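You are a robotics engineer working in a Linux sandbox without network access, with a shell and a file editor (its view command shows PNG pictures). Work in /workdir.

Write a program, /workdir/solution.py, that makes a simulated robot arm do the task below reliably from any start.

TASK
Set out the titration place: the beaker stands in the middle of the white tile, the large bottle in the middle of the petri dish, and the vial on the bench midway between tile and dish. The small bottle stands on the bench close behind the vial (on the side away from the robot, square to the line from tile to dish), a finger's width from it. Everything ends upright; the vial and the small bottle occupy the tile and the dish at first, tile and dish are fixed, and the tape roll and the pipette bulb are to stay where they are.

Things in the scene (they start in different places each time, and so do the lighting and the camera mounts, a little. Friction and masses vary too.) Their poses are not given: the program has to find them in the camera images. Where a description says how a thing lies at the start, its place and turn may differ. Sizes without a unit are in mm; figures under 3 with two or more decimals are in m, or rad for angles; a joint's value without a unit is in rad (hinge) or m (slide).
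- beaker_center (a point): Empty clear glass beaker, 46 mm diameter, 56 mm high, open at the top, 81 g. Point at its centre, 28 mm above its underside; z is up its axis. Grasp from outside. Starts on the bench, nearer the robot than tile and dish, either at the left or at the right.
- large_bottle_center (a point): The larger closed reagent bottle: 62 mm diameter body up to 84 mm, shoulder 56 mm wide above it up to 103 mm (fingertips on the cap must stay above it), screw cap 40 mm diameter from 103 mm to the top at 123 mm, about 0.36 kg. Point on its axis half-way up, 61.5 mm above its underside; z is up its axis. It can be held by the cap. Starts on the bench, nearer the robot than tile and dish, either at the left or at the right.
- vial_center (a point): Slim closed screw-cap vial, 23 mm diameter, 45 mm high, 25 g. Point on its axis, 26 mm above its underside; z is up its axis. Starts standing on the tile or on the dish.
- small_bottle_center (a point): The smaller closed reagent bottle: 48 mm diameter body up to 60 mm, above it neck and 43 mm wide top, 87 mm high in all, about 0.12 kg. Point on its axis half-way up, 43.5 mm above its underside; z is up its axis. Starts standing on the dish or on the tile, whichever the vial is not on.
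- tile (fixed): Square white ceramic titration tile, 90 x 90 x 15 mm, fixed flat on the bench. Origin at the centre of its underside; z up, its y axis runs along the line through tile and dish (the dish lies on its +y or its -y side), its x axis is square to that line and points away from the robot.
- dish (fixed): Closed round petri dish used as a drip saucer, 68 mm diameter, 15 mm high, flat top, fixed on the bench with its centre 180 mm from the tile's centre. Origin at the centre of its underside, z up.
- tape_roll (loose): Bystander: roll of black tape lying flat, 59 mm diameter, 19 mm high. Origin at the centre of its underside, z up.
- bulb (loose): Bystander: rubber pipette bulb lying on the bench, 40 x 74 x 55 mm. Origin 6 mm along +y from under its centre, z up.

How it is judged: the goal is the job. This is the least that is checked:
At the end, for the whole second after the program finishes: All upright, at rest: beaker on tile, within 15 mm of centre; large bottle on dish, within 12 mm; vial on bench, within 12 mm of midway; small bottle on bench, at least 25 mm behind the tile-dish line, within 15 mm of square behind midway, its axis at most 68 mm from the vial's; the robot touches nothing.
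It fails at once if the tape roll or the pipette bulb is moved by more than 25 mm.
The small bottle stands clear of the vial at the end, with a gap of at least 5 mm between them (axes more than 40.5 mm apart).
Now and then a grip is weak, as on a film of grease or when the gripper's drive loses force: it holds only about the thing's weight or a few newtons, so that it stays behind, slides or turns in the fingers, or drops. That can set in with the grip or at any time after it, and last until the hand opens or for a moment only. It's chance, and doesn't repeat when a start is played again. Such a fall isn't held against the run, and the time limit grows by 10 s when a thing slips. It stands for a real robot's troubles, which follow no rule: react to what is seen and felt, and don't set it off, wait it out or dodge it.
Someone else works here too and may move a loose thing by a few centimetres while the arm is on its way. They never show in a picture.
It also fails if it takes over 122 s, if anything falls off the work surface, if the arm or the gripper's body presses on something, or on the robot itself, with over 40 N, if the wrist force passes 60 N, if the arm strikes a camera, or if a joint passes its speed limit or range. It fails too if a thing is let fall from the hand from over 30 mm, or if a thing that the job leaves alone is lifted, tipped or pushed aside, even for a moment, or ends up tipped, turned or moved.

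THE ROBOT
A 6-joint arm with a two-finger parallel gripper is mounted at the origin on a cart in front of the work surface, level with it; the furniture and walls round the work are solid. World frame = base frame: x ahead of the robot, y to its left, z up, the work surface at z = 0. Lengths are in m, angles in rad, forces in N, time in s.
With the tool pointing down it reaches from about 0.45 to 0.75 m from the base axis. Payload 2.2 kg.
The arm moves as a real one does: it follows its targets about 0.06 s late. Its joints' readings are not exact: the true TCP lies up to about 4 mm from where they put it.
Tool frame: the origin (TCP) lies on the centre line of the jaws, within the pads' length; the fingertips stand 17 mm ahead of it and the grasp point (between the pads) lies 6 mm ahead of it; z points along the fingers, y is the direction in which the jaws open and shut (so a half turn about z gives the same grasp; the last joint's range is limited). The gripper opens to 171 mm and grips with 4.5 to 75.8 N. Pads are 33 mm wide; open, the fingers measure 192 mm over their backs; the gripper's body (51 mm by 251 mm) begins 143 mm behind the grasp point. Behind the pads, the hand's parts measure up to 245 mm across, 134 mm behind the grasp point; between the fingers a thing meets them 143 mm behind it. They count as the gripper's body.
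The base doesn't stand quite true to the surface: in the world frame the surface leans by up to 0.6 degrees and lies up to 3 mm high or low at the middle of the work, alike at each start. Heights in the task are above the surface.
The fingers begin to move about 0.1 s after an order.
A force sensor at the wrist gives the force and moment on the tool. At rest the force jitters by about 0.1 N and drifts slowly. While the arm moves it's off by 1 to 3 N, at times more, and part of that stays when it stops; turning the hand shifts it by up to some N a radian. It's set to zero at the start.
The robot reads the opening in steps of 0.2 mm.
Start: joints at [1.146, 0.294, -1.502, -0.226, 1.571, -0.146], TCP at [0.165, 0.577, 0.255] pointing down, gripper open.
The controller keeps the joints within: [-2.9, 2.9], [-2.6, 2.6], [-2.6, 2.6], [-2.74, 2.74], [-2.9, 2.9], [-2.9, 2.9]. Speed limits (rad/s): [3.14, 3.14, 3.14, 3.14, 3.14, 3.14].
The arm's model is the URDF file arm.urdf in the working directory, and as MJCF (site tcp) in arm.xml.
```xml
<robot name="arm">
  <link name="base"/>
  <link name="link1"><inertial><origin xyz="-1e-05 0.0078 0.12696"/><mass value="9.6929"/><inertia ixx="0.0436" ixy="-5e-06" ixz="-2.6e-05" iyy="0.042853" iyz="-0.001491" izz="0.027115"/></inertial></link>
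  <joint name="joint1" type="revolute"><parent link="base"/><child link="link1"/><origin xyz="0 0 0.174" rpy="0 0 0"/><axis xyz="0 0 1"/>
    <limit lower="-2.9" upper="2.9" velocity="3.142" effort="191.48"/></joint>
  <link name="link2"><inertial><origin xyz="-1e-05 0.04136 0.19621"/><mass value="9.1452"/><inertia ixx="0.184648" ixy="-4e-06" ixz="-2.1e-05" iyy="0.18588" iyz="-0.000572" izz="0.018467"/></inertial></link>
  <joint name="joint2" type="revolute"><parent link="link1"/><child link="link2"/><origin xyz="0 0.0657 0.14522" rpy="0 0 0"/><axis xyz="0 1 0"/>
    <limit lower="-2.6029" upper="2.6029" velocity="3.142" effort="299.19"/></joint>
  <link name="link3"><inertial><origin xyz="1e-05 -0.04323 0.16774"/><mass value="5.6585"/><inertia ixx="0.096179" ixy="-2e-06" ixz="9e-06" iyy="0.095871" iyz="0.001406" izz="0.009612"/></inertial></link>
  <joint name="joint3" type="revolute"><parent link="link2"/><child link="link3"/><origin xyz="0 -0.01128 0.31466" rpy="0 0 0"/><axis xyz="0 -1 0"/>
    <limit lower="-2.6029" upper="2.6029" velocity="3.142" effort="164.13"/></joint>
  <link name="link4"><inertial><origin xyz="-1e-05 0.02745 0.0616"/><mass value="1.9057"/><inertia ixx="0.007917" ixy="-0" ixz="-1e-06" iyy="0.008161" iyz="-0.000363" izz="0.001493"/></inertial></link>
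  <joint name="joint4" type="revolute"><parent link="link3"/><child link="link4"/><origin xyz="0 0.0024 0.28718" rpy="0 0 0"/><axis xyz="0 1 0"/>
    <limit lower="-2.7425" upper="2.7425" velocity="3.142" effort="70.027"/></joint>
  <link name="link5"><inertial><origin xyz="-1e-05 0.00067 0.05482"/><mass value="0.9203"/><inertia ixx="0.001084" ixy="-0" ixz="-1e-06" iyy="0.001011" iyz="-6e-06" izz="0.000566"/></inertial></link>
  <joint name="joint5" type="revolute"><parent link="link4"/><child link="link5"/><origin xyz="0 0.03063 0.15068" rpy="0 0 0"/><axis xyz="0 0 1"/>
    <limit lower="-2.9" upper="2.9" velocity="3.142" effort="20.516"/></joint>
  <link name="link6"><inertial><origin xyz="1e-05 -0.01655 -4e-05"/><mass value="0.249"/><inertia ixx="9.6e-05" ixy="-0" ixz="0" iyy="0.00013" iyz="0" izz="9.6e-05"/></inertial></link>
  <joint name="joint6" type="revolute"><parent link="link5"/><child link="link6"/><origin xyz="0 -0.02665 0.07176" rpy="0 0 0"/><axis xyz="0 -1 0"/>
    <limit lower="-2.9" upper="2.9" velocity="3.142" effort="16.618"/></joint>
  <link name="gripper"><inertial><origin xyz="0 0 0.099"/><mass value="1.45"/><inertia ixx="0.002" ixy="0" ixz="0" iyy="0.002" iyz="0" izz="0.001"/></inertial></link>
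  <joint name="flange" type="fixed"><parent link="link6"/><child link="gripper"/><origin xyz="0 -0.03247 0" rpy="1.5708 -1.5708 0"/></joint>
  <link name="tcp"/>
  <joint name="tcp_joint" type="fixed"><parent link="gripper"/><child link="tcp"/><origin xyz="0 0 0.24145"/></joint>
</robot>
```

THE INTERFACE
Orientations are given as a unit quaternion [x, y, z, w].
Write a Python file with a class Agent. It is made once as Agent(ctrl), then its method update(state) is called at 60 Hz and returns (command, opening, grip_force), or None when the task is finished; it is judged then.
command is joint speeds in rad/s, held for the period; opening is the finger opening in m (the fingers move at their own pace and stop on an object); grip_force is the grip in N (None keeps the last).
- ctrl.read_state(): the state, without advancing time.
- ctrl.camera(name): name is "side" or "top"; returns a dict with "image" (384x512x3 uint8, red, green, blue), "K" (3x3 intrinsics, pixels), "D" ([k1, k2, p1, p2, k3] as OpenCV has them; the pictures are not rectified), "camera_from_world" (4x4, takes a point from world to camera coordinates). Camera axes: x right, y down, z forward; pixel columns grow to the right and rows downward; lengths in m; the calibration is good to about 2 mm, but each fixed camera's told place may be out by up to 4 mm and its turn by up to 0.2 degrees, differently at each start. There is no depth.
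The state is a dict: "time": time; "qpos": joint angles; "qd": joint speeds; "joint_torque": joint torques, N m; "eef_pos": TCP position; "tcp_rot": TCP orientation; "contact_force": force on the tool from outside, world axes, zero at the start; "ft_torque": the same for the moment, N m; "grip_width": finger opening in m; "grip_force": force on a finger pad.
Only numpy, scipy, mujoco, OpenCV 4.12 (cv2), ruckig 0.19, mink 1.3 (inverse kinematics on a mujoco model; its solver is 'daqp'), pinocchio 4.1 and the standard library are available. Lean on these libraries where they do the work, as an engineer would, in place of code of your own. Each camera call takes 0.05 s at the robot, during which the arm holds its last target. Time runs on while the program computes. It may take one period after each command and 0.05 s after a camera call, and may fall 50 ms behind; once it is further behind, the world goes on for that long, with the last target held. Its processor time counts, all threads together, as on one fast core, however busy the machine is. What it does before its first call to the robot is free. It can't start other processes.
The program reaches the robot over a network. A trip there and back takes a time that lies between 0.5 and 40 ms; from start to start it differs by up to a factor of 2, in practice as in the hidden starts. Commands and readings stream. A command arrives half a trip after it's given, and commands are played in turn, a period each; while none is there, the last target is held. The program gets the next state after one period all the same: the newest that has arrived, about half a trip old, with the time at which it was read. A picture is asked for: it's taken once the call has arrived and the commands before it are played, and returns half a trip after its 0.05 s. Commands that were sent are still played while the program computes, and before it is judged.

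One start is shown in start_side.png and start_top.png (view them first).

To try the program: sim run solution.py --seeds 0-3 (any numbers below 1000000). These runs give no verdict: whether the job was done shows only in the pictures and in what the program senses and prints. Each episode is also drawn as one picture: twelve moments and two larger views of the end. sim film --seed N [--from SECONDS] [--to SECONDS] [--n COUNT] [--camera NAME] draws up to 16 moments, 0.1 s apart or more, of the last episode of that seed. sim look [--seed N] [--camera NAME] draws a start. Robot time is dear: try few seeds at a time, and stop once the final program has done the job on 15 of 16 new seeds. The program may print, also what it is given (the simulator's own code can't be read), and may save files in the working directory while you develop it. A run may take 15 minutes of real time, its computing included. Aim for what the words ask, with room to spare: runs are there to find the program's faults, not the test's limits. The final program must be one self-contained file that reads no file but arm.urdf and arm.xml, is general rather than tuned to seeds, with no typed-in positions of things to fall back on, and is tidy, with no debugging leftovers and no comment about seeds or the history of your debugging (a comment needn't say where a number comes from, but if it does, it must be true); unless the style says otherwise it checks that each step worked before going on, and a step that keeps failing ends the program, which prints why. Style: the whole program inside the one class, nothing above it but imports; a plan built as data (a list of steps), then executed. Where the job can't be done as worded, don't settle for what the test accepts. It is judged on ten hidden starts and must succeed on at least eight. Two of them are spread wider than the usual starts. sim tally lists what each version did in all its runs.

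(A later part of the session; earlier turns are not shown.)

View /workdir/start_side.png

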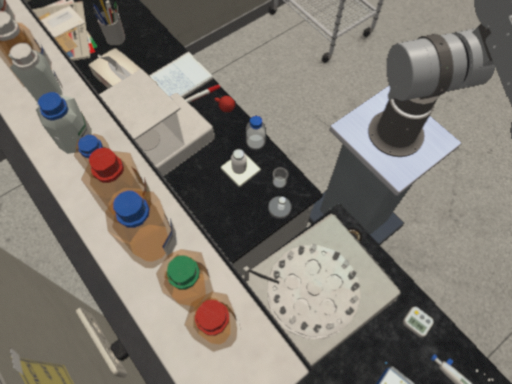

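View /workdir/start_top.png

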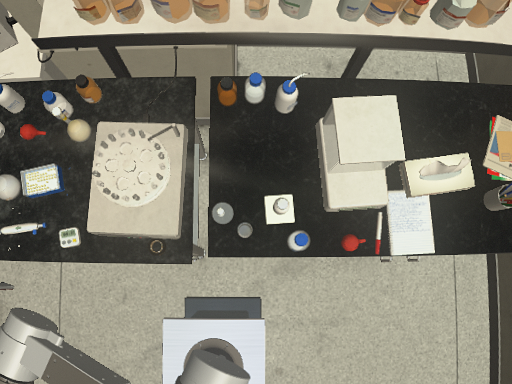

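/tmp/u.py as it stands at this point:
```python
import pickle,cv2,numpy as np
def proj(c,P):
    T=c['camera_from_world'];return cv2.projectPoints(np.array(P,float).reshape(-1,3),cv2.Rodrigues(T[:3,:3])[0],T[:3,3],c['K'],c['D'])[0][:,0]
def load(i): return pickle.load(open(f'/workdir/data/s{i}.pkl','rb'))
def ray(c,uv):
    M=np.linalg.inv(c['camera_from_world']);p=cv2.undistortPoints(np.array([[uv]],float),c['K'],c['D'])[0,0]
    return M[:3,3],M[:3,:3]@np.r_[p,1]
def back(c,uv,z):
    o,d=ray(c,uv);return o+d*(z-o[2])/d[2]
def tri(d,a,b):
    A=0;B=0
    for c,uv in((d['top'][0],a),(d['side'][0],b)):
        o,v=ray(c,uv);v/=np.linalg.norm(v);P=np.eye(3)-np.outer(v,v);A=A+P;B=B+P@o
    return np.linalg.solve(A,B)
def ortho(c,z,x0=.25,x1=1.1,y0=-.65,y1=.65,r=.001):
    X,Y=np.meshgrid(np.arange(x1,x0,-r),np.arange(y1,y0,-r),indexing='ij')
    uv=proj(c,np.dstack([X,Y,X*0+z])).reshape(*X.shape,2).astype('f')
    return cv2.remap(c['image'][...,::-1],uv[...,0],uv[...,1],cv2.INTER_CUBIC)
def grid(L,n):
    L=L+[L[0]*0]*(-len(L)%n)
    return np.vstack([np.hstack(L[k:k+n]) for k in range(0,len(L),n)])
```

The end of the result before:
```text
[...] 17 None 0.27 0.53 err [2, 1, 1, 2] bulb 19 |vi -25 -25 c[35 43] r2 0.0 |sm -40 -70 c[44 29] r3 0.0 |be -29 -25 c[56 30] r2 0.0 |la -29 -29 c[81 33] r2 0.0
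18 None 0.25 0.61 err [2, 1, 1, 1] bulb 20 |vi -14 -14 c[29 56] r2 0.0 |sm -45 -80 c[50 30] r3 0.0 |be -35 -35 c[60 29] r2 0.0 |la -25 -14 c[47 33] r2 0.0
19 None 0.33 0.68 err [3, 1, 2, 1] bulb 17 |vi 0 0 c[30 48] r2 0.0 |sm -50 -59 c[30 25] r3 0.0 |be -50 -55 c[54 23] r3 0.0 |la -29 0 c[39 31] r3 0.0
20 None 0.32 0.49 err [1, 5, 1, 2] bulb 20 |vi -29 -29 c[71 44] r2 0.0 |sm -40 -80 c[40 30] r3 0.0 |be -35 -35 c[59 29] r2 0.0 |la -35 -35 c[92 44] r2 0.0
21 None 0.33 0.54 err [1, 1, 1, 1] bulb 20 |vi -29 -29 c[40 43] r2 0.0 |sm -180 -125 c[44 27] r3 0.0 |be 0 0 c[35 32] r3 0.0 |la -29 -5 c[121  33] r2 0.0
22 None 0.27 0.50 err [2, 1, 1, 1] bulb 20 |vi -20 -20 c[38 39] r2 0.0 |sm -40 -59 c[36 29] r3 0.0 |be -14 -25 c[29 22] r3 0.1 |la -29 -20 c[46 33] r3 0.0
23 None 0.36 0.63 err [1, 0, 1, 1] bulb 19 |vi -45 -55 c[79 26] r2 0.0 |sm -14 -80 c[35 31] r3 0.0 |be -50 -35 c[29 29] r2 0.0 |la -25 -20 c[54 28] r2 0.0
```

```bash
cd /workdir; cat solution.py wrap.txt > dev.py; time sim run dev.py --seeds 0; ls pics
```

```text
seed 0: ran (54.97 s, 1.96 s of it while the program computed)
  peaks (forces smoothed over 0.04 s; joint_speed as a share of its limit): {'wrist_N': 7.32, 'joint_speed': 0.47}
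  printed:
    data/r0.pkl
       1.7 s     seen None 0.77s la[ 412 -268]0.69 be[450 -67]0.65 vi[ 632 -221]0.69 sm[681 -56]0.52
       2.6 s     vial yaw -25 -25 route 2 z 0.065 0.00s off [0. 0.]
       5.1 s     check vial False [0.69 0.44 0.69]
       6.5 s     check vial False [0.69 0.45 0.69]
      11.6 s     down dz -1.9 w 22.0 F [-0.1  0.2  7.3]
      15.2 s     seen None 0.62s vi[ 656 -137]0.81
      15.7 s  vial: set down, 0.9 mm from its place
      15.7 s     small bottle yaw -35 -80 route 3 z 0.106 0.02s off [-0.7  0.3]
      17.9 s     check small bottle False [0.52 0.26 0.52]
      19.1 s     check small bottle False [0.52 0.26 0.52]
      24.5 s     down dz -1.0 w 37.5 F [ 4.7 -5.4  4.9]
      28.0 s     seen None 0.56s sm[ 707 -149]0.40
      28.5 s  small bottle: set down, 2.4 mm from its place
      28.5 s     beaker yaw -40 -40 route 2 z 0.075 0.00s off [-0.3 -1.6]
      30.6 s     check beaker False [0.65 0.33 0.65]
      31.9 s     check beaker False [0.65 0.34 0.65]
      37.3 s     down dz 0.7 w 44.7 F [ 2.2 -1.1  5.9]
      40.7 s     seen None 0.66s be[680 -50]0.39
      41.2 s  beaker: set down, 0.7 mm from its place
      41.2 s     large bottle yaw -30 -30 route 2 z 0.146 0.00s off [-0.8 -1.2]
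      43.3 s     check large bottle False [0.7  0.47 0.69]
      44.5 s     check large bottle False [0.68 0.46 0.69]
      49.9 s     down dz 0.1 w 37.8 F [0.5 0.3 4. ]
      53.1 s     seen None 0.56s la[ 632 -223]0.73
      53.6 s  large bottle: set down, 1.0 mm from its place
      53.6 s  done: vial 0.9 mm off, small bottle 2.4 mm off, beaker 0.7 mm off, large bottle 1.0 mm off
seed 0 drawn, picture: /workdir/pics/film_25_0.png
1 run
film_25_0.png
look_1.png

real	1m2.338s
user	0m0.031s
sys	0m0.012s
```

View /workdir/pics/film_25_0.png

```bash
cd /workdir; cat > /tmp/pl.py <<'E'
import sys
from u import *
log,pics,ev=pickle.load(open(f'/workdir/data/r{sys.argv[1]}.pkl','rb'));L=np.array(log)
t0,t1=(float(sys.argv[2]),float(sys.argv[3])) if len(sys.argv)>2 else (0,L[-1,0])
L=L[(L[:,0]>=t0)&(L[:,0]<=t1)];t=L[:,0];W=1900;rows=[]
def panel(name,Y,lo,hi):
    im=np.full((260,W,3),255,'uint8')
    for k in np.arange(np.ceil(t0),t1,1 if t1-t0<25 else 5): x=int((k-t0)/(t1-t0)*W);cv2.line(im,(x,0),(x,260),(220,220,220));cv2.putText(im,'%d'%k,(x,255),0,.45,0)
    for v in np.linspace(lo,hi,5)[1:4]: y=int(260-(v-lo)/(hi-lo)*260);cv2.line(im,(0,y),(W,y),(220,220,220));cv2.putText(im,'%g'%v,(0,y),0,.45,0)
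    for y,c in zip(Y,[(0,0,255),(0,160,0),(255,0,0)]): cv2.polylines(im,[np.c_[(t-t0)/(t1-t0)*W,260-(np.clip(y,lo,hi)-lo)/(hi-lo)*260].astype('int32')],False,c)
    cv2.putText(im,name,(50,18),0,.6,0);cv2.line(im,(0,0),(W,0),0);rows.append(im)
panel('tip z, x/4, -y/2',[(L[:,7]-.017)*1e3,L[:,5]*250,-L[:,6]*500],0,240)
panel('err',((L[:,5:8]-[0,0,.017]-L[:,1:4])*1e3).T,-4,4)
panel('F',L[:,8:11].T,-10,10)
panel('width,gf,open',[L[:,11]*1e3,L[:,12],L[:,13]*1e3],0,80)
panel('torque',L[:,26:29].T,-1,1)
cv2.imwrite('/tmp/a.png',np.vstack(rows))
E
cat > /tmp/pc.py <<'E'
import sys
from u import *
log,pics,ev=pickle.load(open(f'/workdir/data/r{sys.argv[1]}.pkl','rb'));L=[]
t0,t1=(float(sys.argv[2]),float(sys.argv[3])) if len(sys.argv)>2 else (0,999)
for t,c,v,seen,pose in pics[2:]:
    if not t0<=t<=t1: continue
    im=v['image'][...,::-1];im=im[110:290,180:360] if c=='top' else im[90:270,170:350]
    im=cv2.resize(im,None,fx=2.2,fy=2.2,interpolation=cv2.INTER_CUBIC);cv2.putText(im,'%.1f'%t,(5,20),0,.7,(0,255,255),2);L.append(im)
cv2.imwrite('/tmp/b.png',grid(L,5))
E
python /tmp/pl.py 0; python /tmp/pc.py 0
```

View /tmp/a.png

View /tmp/b.png

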